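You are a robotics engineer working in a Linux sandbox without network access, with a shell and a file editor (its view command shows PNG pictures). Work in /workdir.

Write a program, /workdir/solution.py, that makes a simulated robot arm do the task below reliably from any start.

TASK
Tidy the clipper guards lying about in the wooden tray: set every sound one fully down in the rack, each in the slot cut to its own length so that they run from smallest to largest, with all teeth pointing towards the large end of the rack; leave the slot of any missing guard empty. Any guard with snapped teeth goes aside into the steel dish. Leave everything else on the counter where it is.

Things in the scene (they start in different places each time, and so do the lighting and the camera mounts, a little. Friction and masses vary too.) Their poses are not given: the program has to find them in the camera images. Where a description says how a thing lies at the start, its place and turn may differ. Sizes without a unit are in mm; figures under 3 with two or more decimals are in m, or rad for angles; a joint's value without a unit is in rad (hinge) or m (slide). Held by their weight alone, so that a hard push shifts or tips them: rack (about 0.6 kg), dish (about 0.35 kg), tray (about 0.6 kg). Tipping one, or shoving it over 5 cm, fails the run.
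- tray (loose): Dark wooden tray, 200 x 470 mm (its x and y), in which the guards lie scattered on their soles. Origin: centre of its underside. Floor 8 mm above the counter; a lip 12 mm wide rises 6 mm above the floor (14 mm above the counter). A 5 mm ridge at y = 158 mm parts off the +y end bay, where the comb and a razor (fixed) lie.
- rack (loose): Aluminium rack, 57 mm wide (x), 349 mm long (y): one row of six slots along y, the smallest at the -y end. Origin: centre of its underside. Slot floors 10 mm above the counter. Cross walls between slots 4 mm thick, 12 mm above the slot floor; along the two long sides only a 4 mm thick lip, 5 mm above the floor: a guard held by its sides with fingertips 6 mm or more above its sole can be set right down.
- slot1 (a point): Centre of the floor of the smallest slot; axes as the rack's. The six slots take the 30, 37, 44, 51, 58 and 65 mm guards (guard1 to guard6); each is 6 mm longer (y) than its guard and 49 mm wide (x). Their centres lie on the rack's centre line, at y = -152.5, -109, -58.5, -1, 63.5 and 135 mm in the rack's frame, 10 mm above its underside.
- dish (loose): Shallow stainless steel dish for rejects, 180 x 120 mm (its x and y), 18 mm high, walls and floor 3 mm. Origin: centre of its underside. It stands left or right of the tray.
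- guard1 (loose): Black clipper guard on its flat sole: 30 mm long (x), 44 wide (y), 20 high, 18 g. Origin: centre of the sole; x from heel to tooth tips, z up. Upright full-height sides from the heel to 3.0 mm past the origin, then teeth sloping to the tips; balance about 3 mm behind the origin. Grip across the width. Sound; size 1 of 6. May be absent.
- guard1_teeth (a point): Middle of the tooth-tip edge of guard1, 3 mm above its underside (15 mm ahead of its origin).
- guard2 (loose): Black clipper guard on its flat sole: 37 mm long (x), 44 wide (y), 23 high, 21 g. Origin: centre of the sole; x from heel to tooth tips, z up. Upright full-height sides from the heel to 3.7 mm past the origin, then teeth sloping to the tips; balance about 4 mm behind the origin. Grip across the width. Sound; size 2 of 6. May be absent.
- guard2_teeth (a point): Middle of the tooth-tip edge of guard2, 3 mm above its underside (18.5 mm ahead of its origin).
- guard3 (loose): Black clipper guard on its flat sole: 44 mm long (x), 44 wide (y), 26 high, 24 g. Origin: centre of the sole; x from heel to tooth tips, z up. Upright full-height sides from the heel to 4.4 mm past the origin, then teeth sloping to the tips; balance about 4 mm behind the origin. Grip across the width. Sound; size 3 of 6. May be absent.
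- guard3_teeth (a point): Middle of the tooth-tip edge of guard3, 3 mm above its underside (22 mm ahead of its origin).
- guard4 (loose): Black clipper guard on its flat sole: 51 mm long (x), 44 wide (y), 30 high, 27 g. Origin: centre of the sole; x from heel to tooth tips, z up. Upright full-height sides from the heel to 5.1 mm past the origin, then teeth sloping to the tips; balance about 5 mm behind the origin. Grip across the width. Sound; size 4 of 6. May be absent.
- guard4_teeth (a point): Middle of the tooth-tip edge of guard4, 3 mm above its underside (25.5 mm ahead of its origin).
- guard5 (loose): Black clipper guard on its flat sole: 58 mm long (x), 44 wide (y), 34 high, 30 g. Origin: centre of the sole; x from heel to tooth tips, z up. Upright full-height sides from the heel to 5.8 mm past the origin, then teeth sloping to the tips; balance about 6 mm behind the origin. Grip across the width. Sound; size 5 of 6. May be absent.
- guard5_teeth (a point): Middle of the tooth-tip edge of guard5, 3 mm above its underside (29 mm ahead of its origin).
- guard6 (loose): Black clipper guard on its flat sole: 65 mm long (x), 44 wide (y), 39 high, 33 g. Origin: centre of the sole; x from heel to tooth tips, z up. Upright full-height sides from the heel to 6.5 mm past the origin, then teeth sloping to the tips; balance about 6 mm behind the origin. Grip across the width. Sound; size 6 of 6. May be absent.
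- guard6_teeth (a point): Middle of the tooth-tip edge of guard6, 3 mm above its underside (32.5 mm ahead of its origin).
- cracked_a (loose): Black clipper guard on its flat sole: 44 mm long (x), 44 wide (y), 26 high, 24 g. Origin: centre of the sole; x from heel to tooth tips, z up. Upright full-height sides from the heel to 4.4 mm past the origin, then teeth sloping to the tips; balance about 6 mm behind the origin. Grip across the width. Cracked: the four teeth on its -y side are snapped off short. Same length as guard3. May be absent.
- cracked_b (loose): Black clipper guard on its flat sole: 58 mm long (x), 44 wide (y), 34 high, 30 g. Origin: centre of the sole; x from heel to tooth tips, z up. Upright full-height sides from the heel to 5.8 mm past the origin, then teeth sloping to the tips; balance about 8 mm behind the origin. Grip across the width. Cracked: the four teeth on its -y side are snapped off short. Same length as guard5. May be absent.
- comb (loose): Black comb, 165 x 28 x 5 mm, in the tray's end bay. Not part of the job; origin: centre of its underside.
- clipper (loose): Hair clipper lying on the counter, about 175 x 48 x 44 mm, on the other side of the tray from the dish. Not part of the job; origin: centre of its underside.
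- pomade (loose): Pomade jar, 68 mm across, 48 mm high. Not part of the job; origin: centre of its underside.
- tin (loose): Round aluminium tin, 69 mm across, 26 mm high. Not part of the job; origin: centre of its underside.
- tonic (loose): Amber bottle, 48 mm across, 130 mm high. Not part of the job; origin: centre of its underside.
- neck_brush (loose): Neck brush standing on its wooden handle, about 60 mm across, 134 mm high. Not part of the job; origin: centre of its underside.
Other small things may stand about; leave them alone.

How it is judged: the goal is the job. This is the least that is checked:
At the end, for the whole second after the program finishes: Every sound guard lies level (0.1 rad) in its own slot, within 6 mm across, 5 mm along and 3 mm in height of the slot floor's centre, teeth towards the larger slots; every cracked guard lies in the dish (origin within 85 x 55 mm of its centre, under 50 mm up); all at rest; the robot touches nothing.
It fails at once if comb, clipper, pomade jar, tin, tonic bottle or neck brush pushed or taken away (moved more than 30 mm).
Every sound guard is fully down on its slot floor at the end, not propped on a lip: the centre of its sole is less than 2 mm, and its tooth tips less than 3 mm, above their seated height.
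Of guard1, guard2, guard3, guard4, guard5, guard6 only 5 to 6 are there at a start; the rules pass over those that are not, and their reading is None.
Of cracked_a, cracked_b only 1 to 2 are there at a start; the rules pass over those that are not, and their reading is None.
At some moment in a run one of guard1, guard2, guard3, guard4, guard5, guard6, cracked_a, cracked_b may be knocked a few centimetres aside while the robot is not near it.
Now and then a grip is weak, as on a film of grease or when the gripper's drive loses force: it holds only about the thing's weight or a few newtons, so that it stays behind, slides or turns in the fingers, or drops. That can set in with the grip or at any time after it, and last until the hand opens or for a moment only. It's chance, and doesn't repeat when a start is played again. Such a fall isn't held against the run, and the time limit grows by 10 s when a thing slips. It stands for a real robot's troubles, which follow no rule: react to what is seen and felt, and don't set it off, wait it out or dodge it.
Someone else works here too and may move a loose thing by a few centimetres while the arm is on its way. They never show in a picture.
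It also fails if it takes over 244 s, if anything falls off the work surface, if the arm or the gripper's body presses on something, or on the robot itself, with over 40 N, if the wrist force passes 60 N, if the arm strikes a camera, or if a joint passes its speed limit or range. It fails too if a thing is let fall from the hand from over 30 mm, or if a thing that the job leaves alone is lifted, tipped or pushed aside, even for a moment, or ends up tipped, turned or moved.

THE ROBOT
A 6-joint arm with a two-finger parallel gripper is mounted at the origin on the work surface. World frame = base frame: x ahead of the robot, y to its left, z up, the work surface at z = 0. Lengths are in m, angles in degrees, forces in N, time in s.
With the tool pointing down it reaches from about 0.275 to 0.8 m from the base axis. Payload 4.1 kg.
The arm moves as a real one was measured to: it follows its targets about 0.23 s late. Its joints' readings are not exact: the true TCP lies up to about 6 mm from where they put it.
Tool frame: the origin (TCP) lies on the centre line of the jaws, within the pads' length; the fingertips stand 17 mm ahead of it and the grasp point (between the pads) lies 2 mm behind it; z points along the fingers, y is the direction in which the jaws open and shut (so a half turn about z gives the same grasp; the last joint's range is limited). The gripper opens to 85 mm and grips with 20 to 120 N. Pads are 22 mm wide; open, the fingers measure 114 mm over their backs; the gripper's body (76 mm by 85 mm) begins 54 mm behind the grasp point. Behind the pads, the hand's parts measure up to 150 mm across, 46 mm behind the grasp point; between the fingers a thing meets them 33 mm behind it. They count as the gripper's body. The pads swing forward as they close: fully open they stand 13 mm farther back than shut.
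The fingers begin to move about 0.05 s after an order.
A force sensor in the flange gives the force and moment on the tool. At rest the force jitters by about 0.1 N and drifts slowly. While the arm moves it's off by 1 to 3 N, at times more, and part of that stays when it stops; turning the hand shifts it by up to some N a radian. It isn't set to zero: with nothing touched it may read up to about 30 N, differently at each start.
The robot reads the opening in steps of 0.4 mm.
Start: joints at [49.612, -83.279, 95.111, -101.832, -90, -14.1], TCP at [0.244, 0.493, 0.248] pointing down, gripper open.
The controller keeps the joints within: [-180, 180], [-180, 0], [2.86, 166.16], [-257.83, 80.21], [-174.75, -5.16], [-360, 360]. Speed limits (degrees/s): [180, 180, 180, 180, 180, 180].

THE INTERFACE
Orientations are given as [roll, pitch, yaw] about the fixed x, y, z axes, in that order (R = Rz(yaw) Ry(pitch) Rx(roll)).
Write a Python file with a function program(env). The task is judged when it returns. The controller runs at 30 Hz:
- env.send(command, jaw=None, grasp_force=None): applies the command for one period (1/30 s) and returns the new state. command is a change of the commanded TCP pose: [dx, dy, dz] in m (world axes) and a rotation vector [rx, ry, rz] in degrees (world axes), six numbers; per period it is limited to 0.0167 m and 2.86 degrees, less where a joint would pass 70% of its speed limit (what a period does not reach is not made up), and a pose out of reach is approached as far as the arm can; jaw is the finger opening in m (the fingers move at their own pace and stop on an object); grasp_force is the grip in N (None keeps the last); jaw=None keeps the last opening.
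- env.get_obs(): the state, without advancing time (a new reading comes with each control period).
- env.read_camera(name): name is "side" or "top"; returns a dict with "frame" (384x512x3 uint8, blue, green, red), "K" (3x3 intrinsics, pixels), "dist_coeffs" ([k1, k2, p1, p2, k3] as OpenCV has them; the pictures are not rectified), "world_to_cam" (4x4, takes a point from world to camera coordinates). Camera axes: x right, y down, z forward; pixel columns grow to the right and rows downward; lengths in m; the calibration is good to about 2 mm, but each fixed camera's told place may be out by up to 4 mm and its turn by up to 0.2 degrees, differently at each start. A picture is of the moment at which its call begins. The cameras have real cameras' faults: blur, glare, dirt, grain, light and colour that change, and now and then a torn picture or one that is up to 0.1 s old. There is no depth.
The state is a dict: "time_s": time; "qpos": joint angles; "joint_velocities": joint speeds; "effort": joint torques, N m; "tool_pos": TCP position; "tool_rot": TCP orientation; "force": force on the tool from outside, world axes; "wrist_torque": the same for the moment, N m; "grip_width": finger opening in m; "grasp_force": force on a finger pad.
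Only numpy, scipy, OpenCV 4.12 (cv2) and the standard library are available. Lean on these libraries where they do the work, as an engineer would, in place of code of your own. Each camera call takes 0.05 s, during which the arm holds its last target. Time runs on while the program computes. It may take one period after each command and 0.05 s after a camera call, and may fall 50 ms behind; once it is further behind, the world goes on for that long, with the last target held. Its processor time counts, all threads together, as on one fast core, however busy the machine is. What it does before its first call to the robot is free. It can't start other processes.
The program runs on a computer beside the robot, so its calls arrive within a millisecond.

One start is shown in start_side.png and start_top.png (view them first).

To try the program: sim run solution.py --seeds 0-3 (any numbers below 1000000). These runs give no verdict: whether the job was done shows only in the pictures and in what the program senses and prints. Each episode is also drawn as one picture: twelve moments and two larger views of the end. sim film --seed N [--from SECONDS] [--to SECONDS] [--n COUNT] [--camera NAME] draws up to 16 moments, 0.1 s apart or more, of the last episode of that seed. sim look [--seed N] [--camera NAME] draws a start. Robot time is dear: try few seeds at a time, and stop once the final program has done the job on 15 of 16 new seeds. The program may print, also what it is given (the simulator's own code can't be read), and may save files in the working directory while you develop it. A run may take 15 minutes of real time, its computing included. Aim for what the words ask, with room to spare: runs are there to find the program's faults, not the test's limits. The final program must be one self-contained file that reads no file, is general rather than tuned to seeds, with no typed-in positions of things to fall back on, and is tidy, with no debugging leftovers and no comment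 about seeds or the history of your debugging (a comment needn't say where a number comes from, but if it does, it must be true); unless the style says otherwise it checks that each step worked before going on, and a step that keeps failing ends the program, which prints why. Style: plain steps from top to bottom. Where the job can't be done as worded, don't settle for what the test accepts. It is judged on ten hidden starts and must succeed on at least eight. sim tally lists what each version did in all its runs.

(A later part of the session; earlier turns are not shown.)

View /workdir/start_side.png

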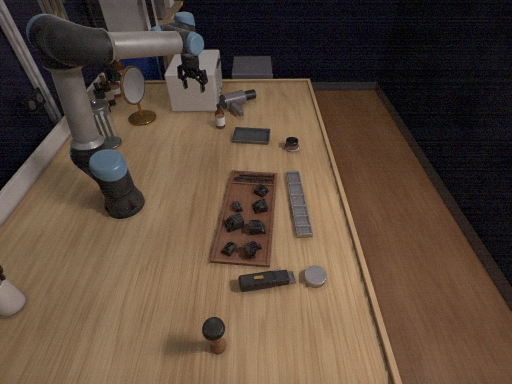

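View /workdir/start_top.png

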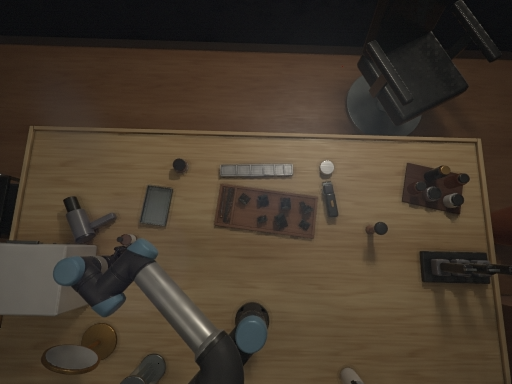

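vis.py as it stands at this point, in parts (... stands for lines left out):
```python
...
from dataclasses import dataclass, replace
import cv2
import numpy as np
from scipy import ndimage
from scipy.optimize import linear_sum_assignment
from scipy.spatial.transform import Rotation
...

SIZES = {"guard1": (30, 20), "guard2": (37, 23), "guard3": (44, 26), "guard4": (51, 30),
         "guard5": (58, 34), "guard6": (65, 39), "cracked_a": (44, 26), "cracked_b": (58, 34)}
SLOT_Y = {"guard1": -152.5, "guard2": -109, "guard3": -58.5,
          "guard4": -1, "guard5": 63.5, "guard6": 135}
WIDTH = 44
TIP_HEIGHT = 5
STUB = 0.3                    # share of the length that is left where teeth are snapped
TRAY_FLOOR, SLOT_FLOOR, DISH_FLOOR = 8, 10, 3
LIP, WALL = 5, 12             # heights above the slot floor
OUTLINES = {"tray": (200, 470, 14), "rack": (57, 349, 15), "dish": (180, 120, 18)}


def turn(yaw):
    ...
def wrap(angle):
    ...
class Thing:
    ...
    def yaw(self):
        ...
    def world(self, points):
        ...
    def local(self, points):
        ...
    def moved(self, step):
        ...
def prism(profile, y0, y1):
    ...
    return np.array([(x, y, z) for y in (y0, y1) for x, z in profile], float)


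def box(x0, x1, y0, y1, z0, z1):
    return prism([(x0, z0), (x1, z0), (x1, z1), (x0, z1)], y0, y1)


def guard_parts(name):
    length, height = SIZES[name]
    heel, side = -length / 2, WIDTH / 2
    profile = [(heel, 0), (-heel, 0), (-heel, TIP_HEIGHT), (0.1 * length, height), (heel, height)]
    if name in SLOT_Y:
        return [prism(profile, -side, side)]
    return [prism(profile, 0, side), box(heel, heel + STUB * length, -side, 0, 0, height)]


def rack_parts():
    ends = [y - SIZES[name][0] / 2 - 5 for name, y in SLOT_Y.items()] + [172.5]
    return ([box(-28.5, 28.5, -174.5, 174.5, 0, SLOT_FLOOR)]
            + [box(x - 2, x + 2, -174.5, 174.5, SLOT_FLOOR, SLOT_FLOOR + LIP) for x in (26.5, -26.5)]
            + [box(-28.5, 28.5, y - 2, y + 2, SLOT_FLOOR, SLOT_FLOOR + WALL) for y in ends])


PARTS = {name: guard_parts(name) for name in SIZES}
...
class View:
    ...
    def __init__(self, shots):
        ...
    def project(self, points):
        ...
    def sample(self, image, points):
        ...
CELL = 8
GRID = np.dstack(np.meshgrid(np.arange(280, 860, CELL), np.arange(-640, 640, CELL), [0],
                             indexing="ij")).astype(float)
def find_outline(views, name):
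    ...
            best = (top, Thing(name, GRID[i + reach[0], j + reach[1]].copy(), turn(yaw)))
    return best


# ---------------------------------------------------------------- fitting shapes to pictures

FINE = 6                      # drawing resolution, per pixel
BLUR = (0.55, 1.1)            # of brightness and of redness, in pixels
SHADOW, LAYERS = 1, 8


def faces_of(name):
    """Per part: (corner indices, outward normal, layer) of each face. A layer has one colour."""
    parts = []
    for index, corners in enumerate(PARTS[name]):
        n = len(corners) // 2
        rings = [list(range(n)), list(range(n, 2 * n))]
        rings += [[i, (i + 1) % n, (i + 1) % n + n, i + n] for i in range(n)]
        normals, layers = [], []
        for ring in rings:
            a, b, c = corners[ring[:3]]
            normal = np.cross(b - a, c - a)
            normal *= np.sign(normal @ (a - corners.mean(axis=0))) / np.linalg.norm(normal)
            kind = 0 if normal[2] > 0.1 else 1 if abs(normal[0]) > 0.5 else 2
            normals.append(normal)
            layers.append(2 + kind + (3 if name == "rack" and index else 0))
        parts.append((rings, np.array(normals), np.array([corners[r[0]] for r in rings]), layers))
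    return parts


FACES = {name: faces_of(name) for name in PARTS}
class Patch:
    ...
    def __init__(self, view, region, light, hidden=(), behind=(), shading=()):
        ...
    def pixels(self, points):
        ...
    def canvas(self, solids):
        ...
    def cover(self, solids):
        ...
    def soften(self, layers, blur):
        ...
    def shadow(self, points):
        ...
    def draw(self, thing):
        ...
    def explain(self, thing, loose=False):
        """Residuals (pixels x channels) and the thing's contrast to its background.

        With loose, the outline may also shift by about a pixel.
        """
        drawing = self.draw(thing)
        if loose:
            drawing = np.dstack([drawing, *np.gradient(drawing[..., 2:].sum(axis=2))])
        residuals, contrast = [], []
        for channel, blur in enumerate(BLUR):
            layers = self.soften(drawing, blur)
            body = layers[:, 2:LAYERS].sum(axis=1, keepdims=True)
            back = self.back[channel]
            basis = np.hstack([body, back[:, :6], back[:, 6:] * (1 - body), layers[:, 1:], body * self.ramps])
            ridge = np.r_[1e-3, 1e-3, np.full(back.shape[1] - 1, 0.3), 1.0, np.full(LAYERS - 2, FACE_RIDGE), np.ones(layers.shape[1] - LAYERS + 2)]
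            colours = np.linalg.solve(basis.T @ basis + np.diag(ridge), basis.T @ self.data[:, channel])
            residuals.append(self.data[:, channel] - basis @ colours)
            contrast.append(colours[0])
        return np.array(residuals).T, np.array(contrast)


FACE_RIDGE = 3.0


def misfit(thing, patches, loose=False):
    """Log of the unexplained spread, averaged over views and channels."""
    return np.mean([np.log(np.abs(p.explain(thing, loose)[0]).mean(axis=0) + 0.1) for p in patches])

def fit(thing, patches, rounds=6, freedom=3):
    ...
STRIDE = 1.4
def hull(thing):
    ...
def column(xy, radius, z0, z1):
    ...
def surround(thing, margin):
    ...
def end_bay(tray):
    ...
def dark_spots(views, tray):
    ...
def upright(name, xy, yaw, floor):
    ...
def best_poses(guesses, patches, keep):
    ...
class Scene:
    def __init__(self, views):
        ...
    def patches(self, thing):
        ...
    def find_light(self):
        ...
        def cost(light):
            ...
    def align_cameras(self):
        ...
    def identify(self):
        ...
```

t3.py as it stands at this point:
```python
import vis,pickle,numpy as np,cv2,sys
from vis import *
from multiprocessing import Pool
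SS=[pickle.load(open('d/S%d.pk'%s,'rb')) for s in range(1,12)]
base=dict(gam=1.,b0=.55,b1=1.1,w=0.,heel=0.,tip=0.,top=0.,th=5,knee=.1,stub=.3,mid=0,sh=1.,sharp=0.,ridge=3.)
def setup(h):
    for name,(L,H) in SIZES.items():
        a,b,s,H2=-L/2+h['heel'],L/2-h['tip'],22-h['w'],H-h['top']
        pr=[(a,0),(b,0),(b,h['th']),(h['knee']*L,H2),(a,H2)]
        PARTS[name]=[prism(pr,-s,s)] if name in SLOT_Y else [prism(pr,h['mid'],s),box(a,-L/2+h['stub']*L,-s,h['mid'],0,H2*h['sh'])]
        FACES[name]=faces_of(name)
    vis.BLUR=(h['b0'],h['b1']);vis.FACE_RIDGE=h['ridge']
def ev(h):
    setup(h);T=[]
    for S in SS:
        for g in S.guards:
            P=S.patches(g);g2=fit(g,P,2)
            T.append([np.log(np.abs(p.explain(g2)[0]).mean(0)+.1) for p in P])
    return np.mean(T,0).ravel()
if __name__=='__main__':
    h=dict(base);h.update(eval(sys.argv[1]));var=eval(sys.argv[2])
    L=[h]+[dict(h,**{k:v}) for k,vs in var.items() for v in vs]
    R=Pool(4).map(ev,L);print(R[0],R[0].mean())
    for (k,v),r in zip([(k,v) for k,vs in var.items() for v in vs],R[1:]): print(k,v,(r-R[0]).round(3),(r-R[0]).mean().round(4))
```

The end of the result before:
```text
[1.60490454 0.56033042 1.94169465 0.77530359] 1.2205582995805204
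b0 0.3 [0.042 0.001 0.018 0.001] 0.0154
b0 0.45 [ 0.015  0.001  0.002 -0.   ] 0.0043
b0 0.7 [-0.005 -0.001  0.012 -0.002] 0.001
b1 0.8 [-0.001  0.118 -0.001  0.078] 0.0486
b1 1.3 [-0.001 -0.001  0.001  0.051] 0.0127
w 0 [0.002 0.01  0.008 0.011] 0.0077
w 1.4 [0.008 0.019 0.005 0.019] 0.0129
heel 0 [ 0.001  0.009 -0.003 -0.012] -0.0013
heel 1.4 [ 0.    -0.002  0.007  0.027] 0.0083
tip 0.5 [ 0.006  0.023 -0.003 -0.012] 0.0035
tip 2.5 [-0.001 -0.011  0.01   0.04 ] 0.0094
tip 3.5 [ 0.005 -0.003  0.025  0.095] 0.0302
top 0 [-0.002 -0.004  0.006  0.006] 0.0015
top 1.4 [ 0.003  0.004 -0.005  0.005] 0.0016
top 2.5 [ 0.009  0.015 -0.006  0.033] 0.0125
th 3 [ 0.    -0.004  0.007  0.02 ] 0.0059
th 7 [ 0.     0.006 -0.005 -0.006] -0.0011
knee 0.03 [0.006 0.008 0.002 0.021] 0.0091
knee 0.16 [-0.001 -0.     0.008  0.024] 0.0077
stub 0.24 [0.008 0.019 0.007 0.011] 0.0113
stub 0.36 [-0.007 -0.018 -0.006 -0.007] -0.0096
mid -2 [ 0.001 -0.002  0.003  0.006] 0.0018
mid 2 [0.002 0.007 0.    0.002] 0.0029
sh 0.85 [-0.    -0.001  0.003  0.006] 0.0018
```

```bash
cd /workdir; python3 - <<'E'
s=open('vis.py').read()
s=s.replace("kind = 0 if normal[2] > 0.1 else 1 if abs(normal[0]) > 0.5 else 2","kind = 0 if normal[2] > 0.99 else SLOPE if normal[2] > 0.1 else 1 if abs(normal[0]) > 0.5 else 2")
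s=s.replace("SHADOW, LAYERS = 1, 8","SHADOW, LAYERS = 1, 8\nSLOPE=0\nGAM=0\nSOFT=0.1\nCW=.5")
s=s.replace('''        drawing = self.draw(thing)
''','''        drawing = self.draw(thing)
        if GAM and thing.name in SIZES:
            drawing = cv2.GaussianBlur(drawing, (3, 3), SOFT)
            drawing[..., 2:] *= 1 - GAM * (1 - drawing[..., 2:].sum(axis=2, keepdims=True))
''')
open('vis.py','w').write(s)
s=open('t3.py').read()
s=s.replace("ridge=3.","ridge=3.,slope=0,g=0,soft=.1").replace("def setup(h):","def setup(h):\n    vis.SLOPE=h['slope'];vis.GAM=h['g'];vis.SOFT=h['soft']")
s=s.replace("T=[]","T=[];M=[]").replace("g2=fit(g,P,2)","g2=fit(g,P,3)").replace("    return np.mean(T,0).ravel()","""            if g.name in SLOT_Y:
                k=int(g.name[-1]);m=np.mean(T[-1])
                c=lambda n,a:misfit(fit(upright(n,2*g2.pos-upright(g.name,g2.pos,g2.yaw,8).pos,g2.yaw+a,8),P,3),P)-m
                M.append([c('guard%d'%(k-1),0) if k>1 else np.nan,c('guard%d'%(k+1),0) if k<6 else np.nan,c(g.name,np.pi)])
    return np.mean(T,0).ravel(),'margins mean %s p10 %s min %s'%tuple(x.round(2) for x in (np.nanmean(M,0),np.nanpercentile(M,10,axis=0),np.nanmin(M,0)))""")
s=s.replace("print(R[0],R[0].mean())","print(R[0],R[0][0].mean())").replace("(r-R[0]).round(3),(r-R[0]).mean().round(4)","(r[0]-R[0][0]).round(3),(r[0]-R[0][0]).mean().round(4),r[1]")
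s=s.replace("for s in range(1,12)]","for s in range(1,12)]\nfor g in SS[8].guards:\n    if g.name=='guard4': g.rot=g.rot@turn(np.pi)")
open('t3.py','w').write(s)
E
export OMP_NUM_THREADS=1 OPENBLAS_NUM_THREADS=1; python3 t3.py "dict(w=.6,heel=.4,tip=1.3,top=.7,stub=.37,b1=1.15)" "dict(slope=[3],ridge=[.5,15,100],stub=[.42],g=[.3])";python3 t3.py "dict(w=.3,heel=.1,tip=1.,top=.3,stub=.37,b1=1.05,b0=.4,soft=.45,g=.4,slope=3)" "dict(g=[.2,.6],tip=[0,2],w=[0],ridge=[1,10])"
```

```text
(array([1.59796826, 0.54097536, 1.93088941, 0.75429923]), 'margins mean [0.24 0.32 0.32] p10 [0.15 0.17 0.17] min [0.01 0.09 0.06]') 1.2060330655243459
slope 3 [-0.011 -0.069 -0.02  -0.022] -0.0306 margins mean [0.25 0.29 0.34] p10 [0.16 0.16 0.17] min [0.05 0.08 0.06]
ridge 0.5 [-0.006 -0.02  -0.005 -0.013] -0.011 margins mean [0.23 0.28 0.32] p10 [0.13 0.16 0.17] min [0.06 0.07 0.06]
ridge 15 [0.004 0.014 0.02  0.036] 0.0186 margins mean [0.23 0.33 0.32] p10 [0.12 0.19 0.16] min [-0.06  0.12  0.06]
ridge 100 [0.008 0.017 0.053 0.074] 0.0378 margins mean [0.22 0.33 0.31] p10 [0.12 0.2  0.16] min [-0.1   0.14  0.06]
stub 0.42 [-0.003 -0.004 -0.001 -0.001] -0.0021 margins mean [0.24 0.32 0.32] p10 [0.15 0.17 0.17] min [0.01 0.09 0.06]
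g 0.3 [ 0.001 -0.005 -0.003  0.006] -0.0003 margins mean [0.26 0.3  0.32] p10 [0.16 0.16 0.17] min [0.03 0.07 0.06]
(array([1.59648603, 0.47990771, 1.90865994, 0.72512052]), 'margins mean [0.27 0.29 0.35] p10 [0.18 0.16 0.18] min [0.06 0.08 0.07]') 1.1775435524385374
g 0.2 [-0.001 -0.002  0.003 -0.002] -0.0004 margins mean [0.25 0.31 0.35] p10 [0.16 0.18 0.18] min [0.06 0.1  0.08]
g 0.6 [ 0.004  0.009 -0.     0.008] 0.0052 margins mean [0.28 0.27 0.35] p10 [0.19 0.14 0.17] min [0.09 0.07 0.06]
tip 0 [ 0.009  0.016 -0.    -0.008] 0.0045 margins mean [0.22 0.33 0.36] p10 [0.13 0.21 0.18] min [0.02 0.11 0.08]
tip 2 [-0.003  0.001  0.01   0.034] 0.0103 margins mean [0.29 0.24 0.33] p10 [0.19 0.11 0.16] min [0.11 0.03 0.05]
w 0 [-0.001 -0.003  0.004  0.002] 0.0005 margins mean [0.26 0.3  0.35] p10 [0.17 0.16 0.17] min [0.08 0.09 0.07]
ridge 1 [-0.004 -0.012 -0.007 -0.016] -0.0095 margins mean [0.27 0.28 0.35] p10 [0.18 0.14 0.18] min [0.08 0.06 0.07]
ridge 10 [0.005 0.025 0.018 0.028] 0.0188 margins mean [0.26 0.31 0.34] p10 [0.17 0.18 0.17] min [0.02 0.1  0.07]
```

```bash
cd /workdir; python3 - <<'E'
s=open('vis.py').read()
s=s.replace("\nSLOPE=0\nGAM=0\nSOFT=0.1\nCW=.5","").replace("SLOPE if","3 if")
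a=s.index("        if GAM and");b=s.index("        if loose:")
s=s[:a]+s[b:]
a=s.index("def guard_parts");b=s.index("def rack_parts")
s=s[:a]+'''def guard_parts(name):
    """A guard as the cameras see it: glinting edges and thin tips make it look a little smaller."""
    length, height = SIZES[name]
    heel, tip, side, top = 0.4 - length / 2, length / 2 - 1.5, WIDTH / 2 - 0.6, height - 0.7
    profile = [(heel, 0), (tip, 0), (tip, TIP_HEIGHT), (0.1 * length, top), (heel, top)]
    if name in SLOT_Y:
        return [prism(profile, -side, side)]
    return [prism(profile, 0, side), box(heel, heel + STUB * length, -side, 0, 0, top)]


'''+s[b:]
s=s.replace("STUB = 0.3 ","STUB = 0.38").replace("BLUR = (0.55, 1.1) ","BLUR = (0.55, 1.15)").replace("FACE_RIDGE = 3.0","FACE_RIDGE = 2.0")
open('vis.py','w').write(s)
E
export OMP_NUM_THREADS=1 OPENBLAS_NUM_THREADS=1; python3 t2.py | grep -E "t=|rack"
cat > t4.py <<'E'
from vis import *
import pickle
O=[]
for s in range(12):
    S=pickle.load(open('d/S%d.pk'%s,'rb'));P=S.patches(S.rack);row=[]
    for i,p in enumerate(P):
        if s in (0,1,4,6,9,7):
          r=p.explain(S.rack)[0];w,h=p.size
          for c in range(2):
            for a in (p.data[:,c],p.data[:,c]-r[:,c]):
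                im=np.zeros(w*h);lo,hi=np.percentile(p.data[:,c],[0,100]);im[p.used]=(a-lo)/(hi-lo)*255;im=im.reshape(h,w)
                if i==0: im=np.rot90(im,-1)
                row.append(np.pad(im,((0,100-im.shape[0]),(0,0)))[:,:44])
        sc=[[misfit(S.rack.moved(np.eye(3)[k]*d),[p]) for d in range(-8,9)] for k in (0,1)]
        print(s,i,'x',(100*(sc[0]-min(sc[0]))).astype(int)[4:-4],'y',(100*(sc[1]-min(sc[1]))).astype(int))
    if row: o=np.hstack(row);O.append(np.pad(o,((0,0),(0,320-o.shape[1]))))
cv2.imwrite('d/o.png',cv2.resize(np.clip(np.vstack(O[1:5]),0,255).astype(np.uint8),None,fx=5,fy=5,interpolation=0))
E
python3 t4.py
```

View /workdir/d/o.png

```text
0 t=8.8 light [ 0.5 -0.6] n=7 fix [-1.7000e-03  1.9000e-03  1.0000e-04  3.6000e-03 -3.4932e+00 -2.3761e+00]
   cracked_b b:0.00 5:0.27 a:0.28    flips [0.51 0.52 0.45] gap [ 0.7 -0.5]
   rack gap [-2.1 -0.1  0. ] 0.09 flip 0.07
1 t=9.3 light [ 0.51 -0.51] n=7 fix [-2.70000e-03 -2.00000e-04  5.00000e-04  1.60000e-03  4.78780e+00
   cracked_b b:0.00 5:0.30 4:0.39    flips [0.72 0.63 0.57] gap [-0.5 -0.3]
   cracked_a a:0.00 2:0.49 3:0.56    flips [0.77 0.72 0.75] gap [ 1.  -0.8]
   rack gap [-0.4  0.6  0. ] -0.25 flip 0.03
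2 t=7.6 light [-0.3 -0.9] n=6 fix [-0.0013  0.0049 -0.0022  0.0021 -1.0017 -0.4624]
   cracked_a a:0.00 2:0.41 1:0.43    flips [0.66 0.74 0.75] gap [-0.2  0.3]
   rack gap [0.3 1.7 0. ] 0.14 flip 0.11
3 t=8.9 light [-0.6  -0.72] n=7 fix [-9.0000e-04 -3.0000e-04  4.5000e-03 -5.3000e-03  1.5969e+00 -1.5650e+00]
   cracked_a a:0.00 3:0.27 2:0.31    flips [0.68 0.69 0.67] gap [0.5 0.8]
   cracked_b b:0.00 a:0.28 6:0.43    flips [0.63 0.76 0.77] gap [0.9 0.7]
   rack gap [-1.3  1.4  0. ] 0.13 flip 0.15
4 t=9.8 light [ 0.86 -0.09] n=8 fix [-1.2000e-03  3.6000e-03 -3.0000e-04  2.8000e-03  1.9666e+00 -2.4995e+00]
   cracked_b b:0.00 a:0.26 5:0.33    flips [0.62 0.54 0.44] gap [-0.7 -0.1]
   cracked_a a:0.00 3:0.20 b:0.21    flips [0.38 0.44 0.53] gap [-0.1 -0.1]
   rack gap [-2.4  8.1  0. ] 0.27 flip 0.02
5 t=8.6 light [ 0.21 -0.69] n=7 fix [ 1.700e-03 -2.000e-04 -4.200e-03  4.800e-03 -6.891e-01  1.451e+00]
   cracked_a a:0.00 2:0.41 1:0.46    flips [0.77 0.79 0.77] gap [ 0.8 -1.7]
   rack gap [-0.9  1.9  0. ] -0.11 flip 0.14
6 t=7.8 light [-0.  -0.6] n=6 fix [-3.4000e-03 -3.2000e-03  3.3000e-03 -2.1000e-03  5.1052e+00  4.1770e+00]
   cracked_a a:0.00 3:0.21 b:0.21    flips [0.69 0.57 0.6 ] gap [-0.7 -0. ]
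   rack gap [-0.   4.5  0. ] -0.11 flip 0.04
7 t=9.3 light [-0.78 -0.18] n=8 fix [ 2.0000e-03 -2.0000e-03 -1.6000e-03  3.2000e-03 -2.5927e+00  3.2020e+00]
   cracked_b b:0.00 a:0.54 4:0.58    flips [0.91 0.86 0.86] gap [ 0.2 -0.2]
   cracked_a a:0.00 1:0.32 2:0.36    flips [0.65 0.79 0.88] gap [0.2 0. ]
   rack gap [-1.2  1.8  0. ] -0.41 flip 0.09
8 t=9.8 light [0.72 0.6 ] n=8 fix [-4.9000e-03 -2.6000e-03 -2.0000e-04 -2.2000e-03  1.5447e+00 -3.7970e+00]
   cracked_b b:0.00 a:0.42 6:0.44    flips [0.73 0.89 0.87] gap [ 0.2 -0.4]
   cracked_a a:0.00 3:0.49 2:0.49    flips [0.74 0.85 0.67] gap [-0.2 -0.3]
   rack gap [-0.4  0.8  0. ] 0.12 flip 0.05
9 t=8.7 light [ 0.34 -0.72] n=7 fix [ 2.90000e-03  4.00000e-04 -3.00000e-03  2.40000e-03 -1.03794e+01
   cracked_b b:0.00 5:0.34 a:0.38    flips [0.7  0.67 0.49] gap [-0.8  0.4]
   cracked_a a:0.00 2:0.28 3:0.31    flips [0.64 0.62 0.68] gap [ 0.2 -1. ]
   rack gap [-0.9  2.   0. ] -0.00 flip 0.08
10 t=8.6 light [ 0.76 -0.51] n=7 fix [-2.8000e-03  4.0000e-04 -2.4000e-03  5.2000e-03 -8.0650e-01  6.9404e+00]
   cracked_b b:0.00 5:0.28 a:0.38    flips [0.67 0.67 0.6 ] gap [ 0.6 -0.9]
   cracked_a a:0.00 b:0.18 3:0.24    flips [0.61 0.6  0.65] gap [-0.2  0.3]
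   rack gap [ 0.2 -0.7  0. ] -0.11 flip 0.05
11 t=9.6 light [ 1.06 -0.08] n=8 fix [ 9.0000e-04 -0.0000e+00 -4.5000e-03  4.1000e-03  4.1090e+00  2.0819e+00]
   cracked_b b:0.00 6:0.38 4:0.40    flips [0.57 0.67 0.66] gap [ 0.9 -0.4]
   cracked_a a:0.00 2:0.33 1:0.34    flips [0.35 0.46 0.54] gap [0.6 1. ]
   rack gap [0.4 1.1 0. ] -0.32 flip 0.04
0 0 x [17 12  7  3  0  0  0  2  4] y [13 11  8  6  4  2  1  0  0  0  1  3  5  7  9 10 12]
0 1 x [26 15  6  0  0  4 11 18 25] y [22 18 14 10  6  3  1  0  0  1  5  8 11 14 18 21 23]
1 0 x [25 15  6  0  0  4 13 22 29] y [30 25 20 16 11  6  2  0  0  2  5  9 13 17 22 26 29]
1 1 x [19 12  4  0  0  2  7 13 19] y [6 4 2 1 0 0 0 0 0 0 0 1 2 3 4 5 8]
2 0 x [35 24 12  3  0  4 12 22 31] y [25 20 15 11  7  4  2  0  0  2  7 11 16 20 24 28 32]
2 1 x [35 24 12  3  0  3 12 24 37] y [42 38 33 29 24 17  9  4  1  0  0  3  9 14 18 22 25]
3 0 x [39 30 19  8  0  0  5 12 19] y [24 19 14 10  5  2  0  0  1  5 10 16 21 26 31 36 40]
3 1 x [21 12  4  0  0  5 11 16 22] y [38 33 26 21 17 13  8  3  0  0  3  9 15 22 27 30 34]
4 0 x [8 5 3 0 0 0 0 2 5] y [31 27 22 17 13  8  4  0  0  3  7 11 16 21 25 29 33]
4 1 x [ 6  3  0  0  1  3  7 11 15] y [21 19 17 15 13 12 11 10  9  8  7  5  3  1  0  0  0]
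5 0 x [45 34 21  9  0  5 19 32 44] y [46 40 33 26 17  9  3  0  0  6 13 20 27 33 39 44 48]
5 1 x [13  7  3  0  1  4  9 14 19] y [32 28 24 21 16 12  8  4  1  0  0  3  7 11 14 17 19]
6 0 x [13  7  3  0  0  1  4  7 10] y [ 2  0  0  0  0  0  1  2  4  6  8 10 13 16 19 22 24]
6 1 x [27 18  9  2  0  4 11 19 26] y [26 24 20 16 13 11  7  3  0  0  1  3  6  9 12 16 19]
7 0 x [42 30 17  6  0  0  5 12 20] y [34 29 24 19 13  8  3  0  0  4 10 16 21 26 31 37 43]
7 1 x [22 13  5  0  0  5 12 19 24] y [31 27 23 20 16 12  7  4  1  0  0  3  5  8 10 13 16]
8 0 x [33 23 13  4  0  1  9 20 30] y [45 39 32 24 17 10  4  0  0  2  8 14 19 24 31 37 44]
8 1 x [21 13  5  0  0  4 11 19 26] y [20 17 15 11  7  4  3  1  0  0  2  4  6  8 10 13 16]
9 0 x [29 20 12  4  0  0  4 10 17] y [19 14 10  7  4  2  0  0  1  3  5  8 11 14 16 19 22]
9 1 x [24 14  4  0  0  5 12 21 28] y [26 22 18 14 10  7  4  1  0  0  1  3  5  7  9 11 14]
10 0 x [26 17  8  1  0  4 12 18 26] y [35 30 25 20 15  8  3  0  0  2  7 13 20 27 33 38 43]
10 1 x [19 13  6  2  0  1  5 10 15] y [11  9  6  4  2  1  0  0  0  1  3  6  8 10 12 13 14]
11 0 x [ 5  1  0  0  1  3  8 15 23] y [31 26 21 16 11  7  3  0  0  2  5  9 13 17 20 24 28]
11 1 x [20 15  9  3  0  2  8 17 26] y [15 12 10  7  5  3  2  1  0  0  0  1  2  3  4  6  7]
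```

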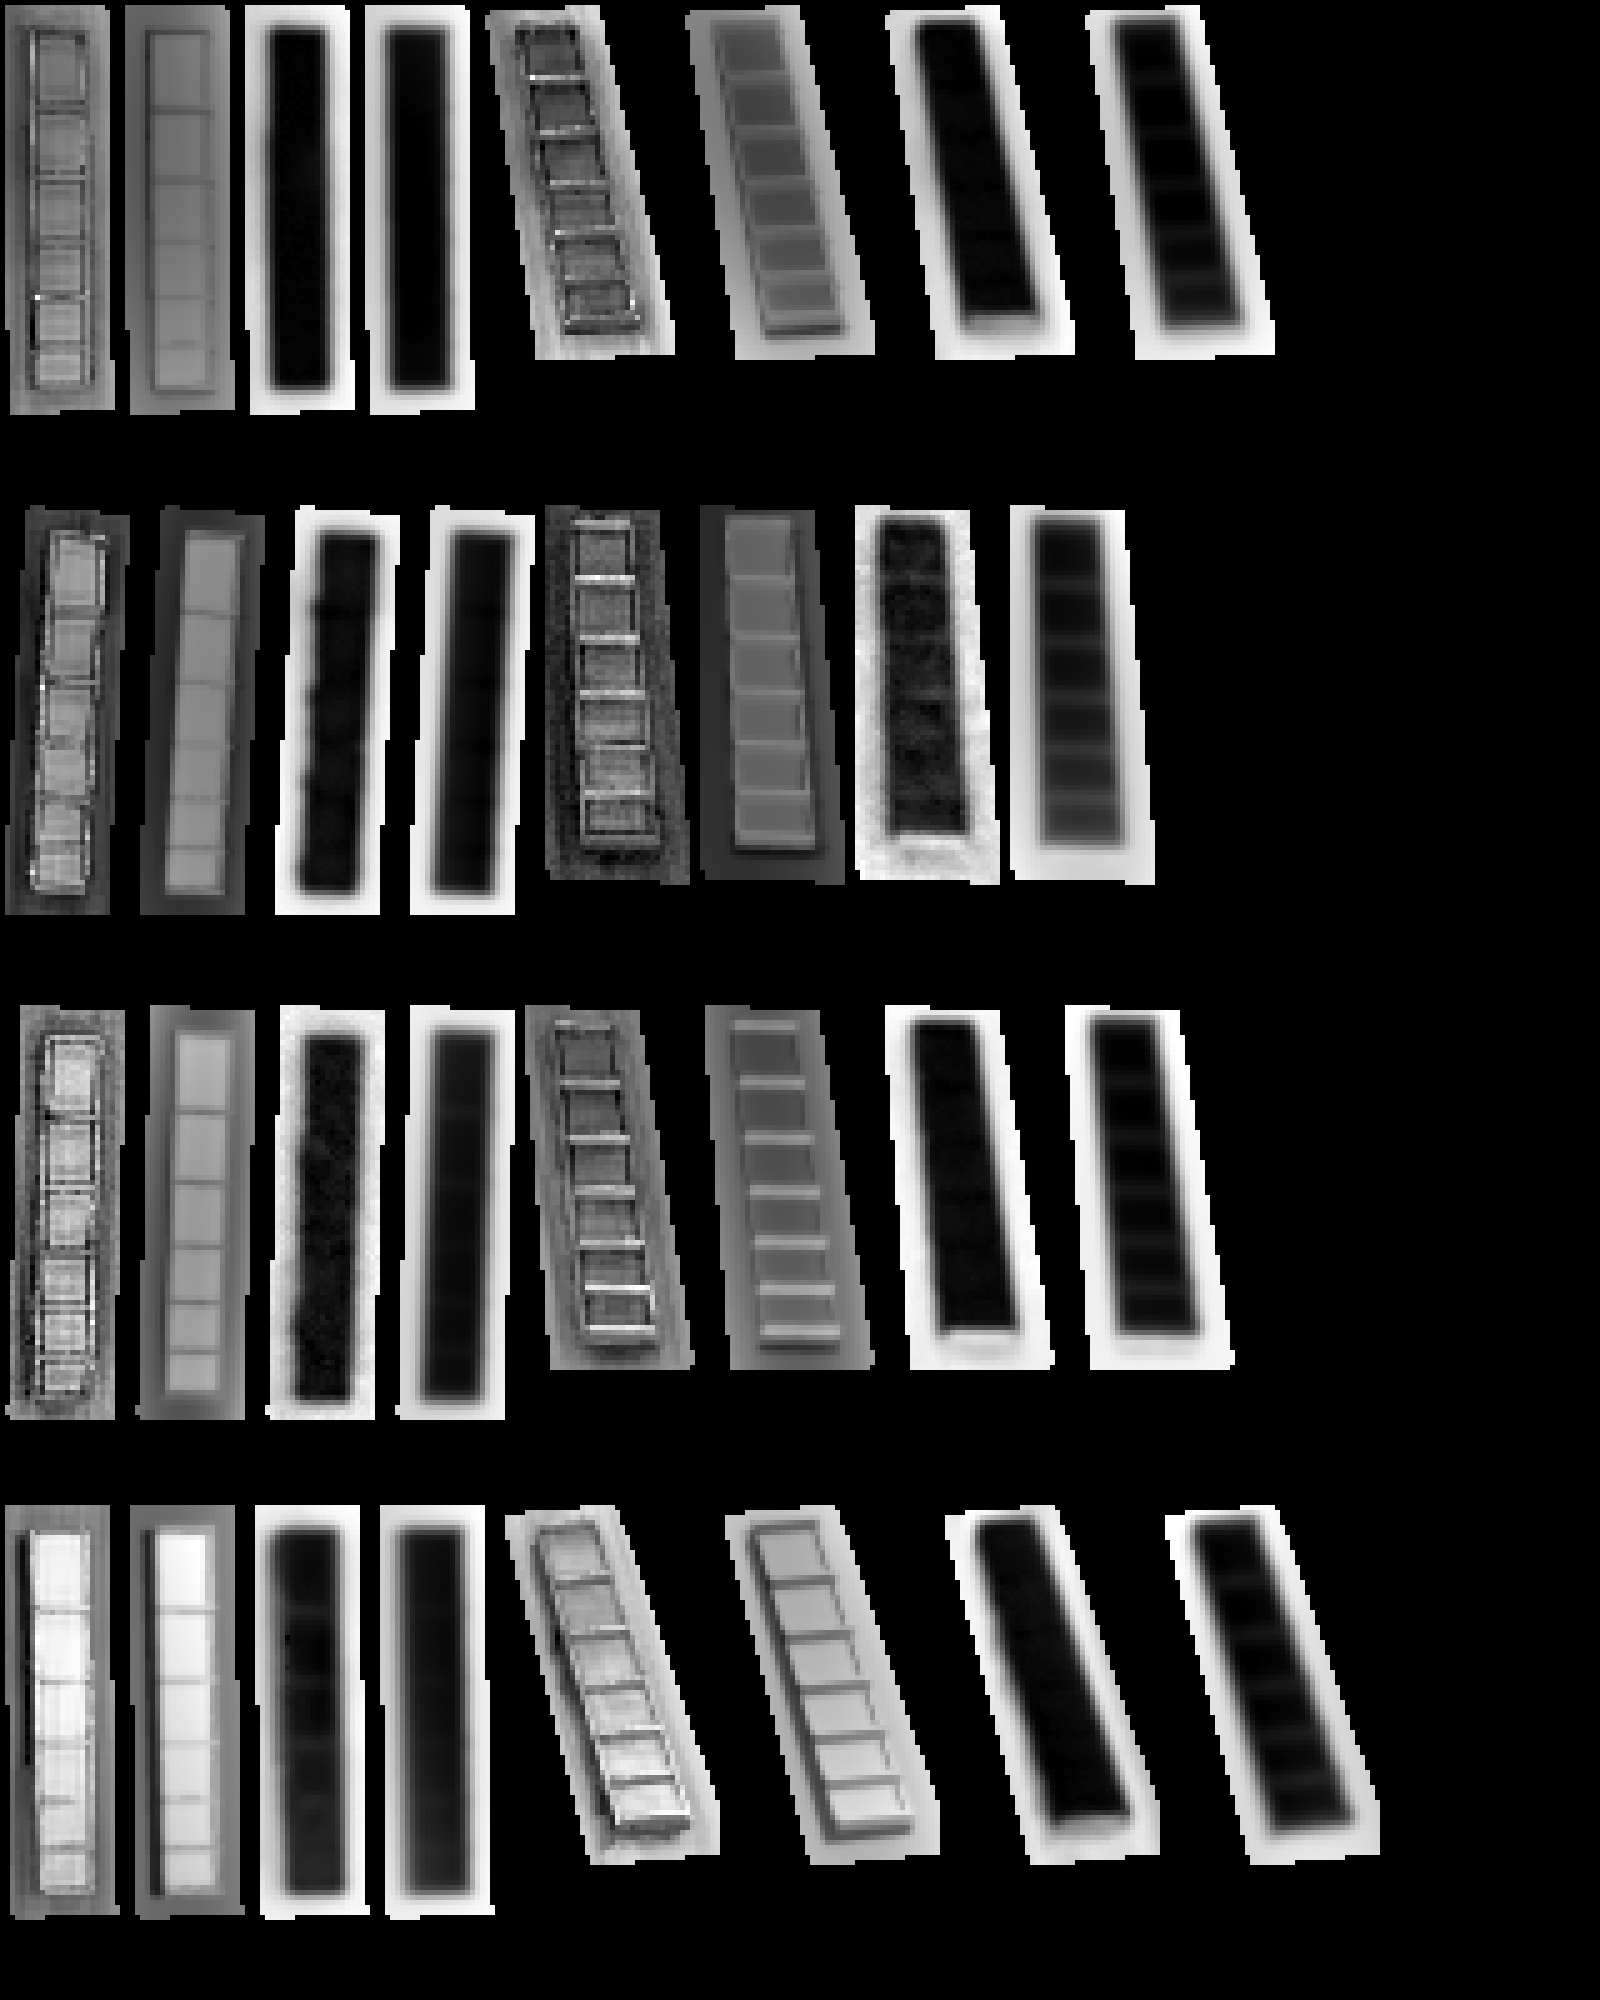

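```bash
cd /workdir; python3 - <<'E'
s=open('vis.py').read()
s=s.replace('''    return ([box(-28.5, 28.5, -174.5, 174.5, 0, SLOT_FLOOR)]
''','''    return ([box(-28.5, 28.5, -174.5, 174.5, 0, SLOT_FLOOR)]
            + [box(-20.5, 20.5, a + 6, b - 6, SLOT_FLOOR - 0.1, SLOT_FLOOR) for a, b in zip(ends, ends[1:])]
''')
s=s.replace('''            normals.append(normal)
            layers.append(2 + kind + (3 if name == "rack" and index else 0))
''','''            if name == "rack" and index and normal @ a < normal ** 2 @ [28, 174, -1]:
                kind += 3
            if name == "rack" and index and kind == 0:
                kind = 6 if a[2] > SLOT_FLOOR else 3
            normals.append(normal)
            layers.append(2 + kind)
''').replace("normal ** 2 @ [28, 174, -1]","normal ** 2 @ [28, 174, -99]").replace("1, 8\n","1, 9\n")
s=s.replace('''        if loose:
            drawing = np.dstack([drawing, *np.gradient(drawing[..., 2:].sum(axis=2))])
''','''        outline = drawing[..., 2:].sum(axis=2)
        halo = cv2.GaussianBlur(outline, (0, 0), 1.0) - outline
        drawing = np.dstack([drawing, HALO * halo, *(np.gradient(outline) if loose else ())])
''').replace("FACE_RIDGE = 2.0","FACE_RIDGE = 2.0\nHALO=4")
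s=s.replace("np.full(LAYERS - 2, FACE_RIDGE)","np.full(LAYERS - 2, FACE_RIDGE if thing.name in SIZES else 0.3)")
open('vis.py','w').write(s)
s=open('t3.py').read()
s=s.replace("vis.SLOPE=h['slope'];vis.GAM=h['g'];vis.SOFT=h['soft']","vis.HALO=h['halo']").replace("slope=0","halo=4").replace("\nfor g in SS[8].guards:\n    if g.name=='guard4': g.rot=g.rot@turn(np.pi)","")
open('t3.py','w').write(s)
E
export OMP_NUM_THREADS=1 OPENBLAS_NUM_THREADS=1; python3 t2.py | grep -E "  rack"; python3 t4.py; python3 t3.py "dict(w=.6,heel=.4,tip=1.5,top=.7,stub=.39,b1=1.15,ridge=2)" "dict(halo=[0,1.5],b0=[.4])"
```

View /workdir/d/o.png

```text
   rack gap [-1.5 -1.4  0. ] 0.04 flip 0.10
   rack gap [-0.6 -2.5  0. ] -0.05 flip 0.06
   rack gap [ 0.2 -0.2  0. ] 0.19 flip 0.13
   rack gap [-0.9  0.8  0. ] 0.23 flip 0.16
   rack gap [0.2 3.2 0. ] 0.35 flip 0.08
   rack gap [-0.6  1.5  0. ] -0.06 flip 0.18
   rack gap [1.  0.9 0. ] -0.26 flip 0.07
   rack gap [-0.8  0.   0. ] -0.44 flip 0.11
   rack gap [-0.1 -0.1  0. ] 0.07 flip 0.10
   rack gap [-1.9  1.6  0. ] 0.23 flip 0.12
   rack gap [ 0.7 -0.8  0. ] -0.03 flip 0.09
   rack gap [1.9 1.6 0. ] -0.22 flip 0.09
0 0 x [16 13  9  5  2  0  0  1  4] y [13 11  8  6  5  3  2  1  0  0  0  3  5  8 10 12 12]
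0 1 x [40 28 14  1  0  8 20 31 41] y [33 27 21 15 10  6  2  0  0  3  8 15 22 28 34 39 44]
1 0 x [20 12  5  0  0  3  9 16 20] y [38 33 27 22 19 13  7  2  0  0  1  4 10 14 19 23 28]
1 1 x [24 14  4  0  1  5 11 18 23] y [13 10  7  5  2  0  0  0  3  5  8 12 15 20 24 27 30]
2 0 x [26 19 10  2  0  4 11 17 23] y [36 32 28 23 19 14  8  3  0  1  6 12 18 23 27 31 34]
2 1 x [33 22 11  3  0  3 14 28 40] y [32 29 24 21 16 11  5  0  0  3  7 13 20 24 26 29 33]
3 0 x [27 21 13  5  0  0  5 11 15] y [29 25 20 15 10  6  2  0  0  5 10 16 22 28 33 37 41]
3 1 x [24 16  7  0  0  6 12 18 27] y [34 29 24 19 15 10  5  2  0  1  5 13 22 28 32 39 43]
4 0 x [16 11  6  2  0  1  6 11 13] y [37 33 28 23 17 10  4  0  0  3  9 16 23 28 33 38 42]
4 1 x [10  7  3  0  0  2  6 10 14] y [20 17 14 11  8  6  5  3  2  1  0  0  0  3  5  8 11]
5 0 x [42 31 19  7  0  3 13 23 31] y [58 50 42 34 24 14  6  0  0  6 14 24 33 40 46 52 57]
5 1 x [21 13  6  0  0  6 14 22 28] y [34 29 25 21 17 13  8  3  1  0  0  3 10 16 21 25 29]
6 0 x [16 10  3  0  2  7 11 14 17] y [20 17 14 11  8  4  1  0  1  4  7  9 11 12 14 15 17]
6 1 x [54 42 26  9  0  7 21 34 45] y [44 38 32 26 20 13  6  1  0  1  7 14 21 27 32 37 42]
7 0 x [27 15  8  2  0  1  6 13 19] y [40 34 28 22 16 10  5  2  0  2  8 15 21 26 31 38 45]
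7 1 x [33 22  9  0  0  7 17 27 34] y [32 27 22 17 12  7  3  0  0  2  6 13 19 24 30 34 37]
8 0 x [28 20 10  2  0  2  7 13 20] y [51 44 37 30 23 15  8  2  0  1  7 12 18 24 29 35 41]
8 1 x [26 17  9  2  0  2  7 15 21] y [32 27 23 19 13  8  3  0  0  1  5  9 13 19 26 32 37]
9 0 x [26 20 14  9  4  0  0  5 11] y [22 17 12  9  5  2  0  0  1  5  8 12 15 17 20 23 26]
9 1 x [32 21  8  0  1 11 23 33 41] y [32 28 24 19 14  9  5  2  0  0  2  5  9 15 19 24 29]
10 0 x [24 16  7  0  0  5 13 18 24] y [35 29 25 21 17  8  3  0  0  1  7 14 22 30 35 40 45]
10 1 x [26 19 11  4  0  1  7 14 21] y [14 11  7  5  3  1  0  0  0  2  7 11 16 20 23 26 29]
11 0 x [ 6  2  0  0  2  5  8 12 16] y [35 29 24 19 14  9  4  0  0  2  6 10 15 19 22 26 30]
11 1 x [24 19  9  2  0  0  6 14 21] y [20 17 13 10  7  4  2  0  0  0  1  3  6  9 13 16 20]
(array([1.57276545, 0.43863396, 1.89097058, 0.69684015]), 'margins mean [0.26 0.28 0.34] p10 [0.16 0.13 0.16] min [0.08 0.08 0.07]') 1.1498025328781107
halo 0 [0.007 0.013 0.009 0.022] 0.0128 margins mean [0.26 0.29 0.34] p10 [0.16 0.15 0.17] min [0.08 0.07 0.07]
halo 1.5 [0.001 0.007 0.001 0.011] 0.0049 margins mean [0.26 0.28 0.34] p10 [0.16 0.14 0.16] min [0.08 0.07 0.06]
b0 0.4 [0.01  0.    0.008 0.001] 0.0046 margins mean [0.26 0.28 0.34] p10 [0.16 0.13 0.16] min [0.08 0.08 0.06]
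```

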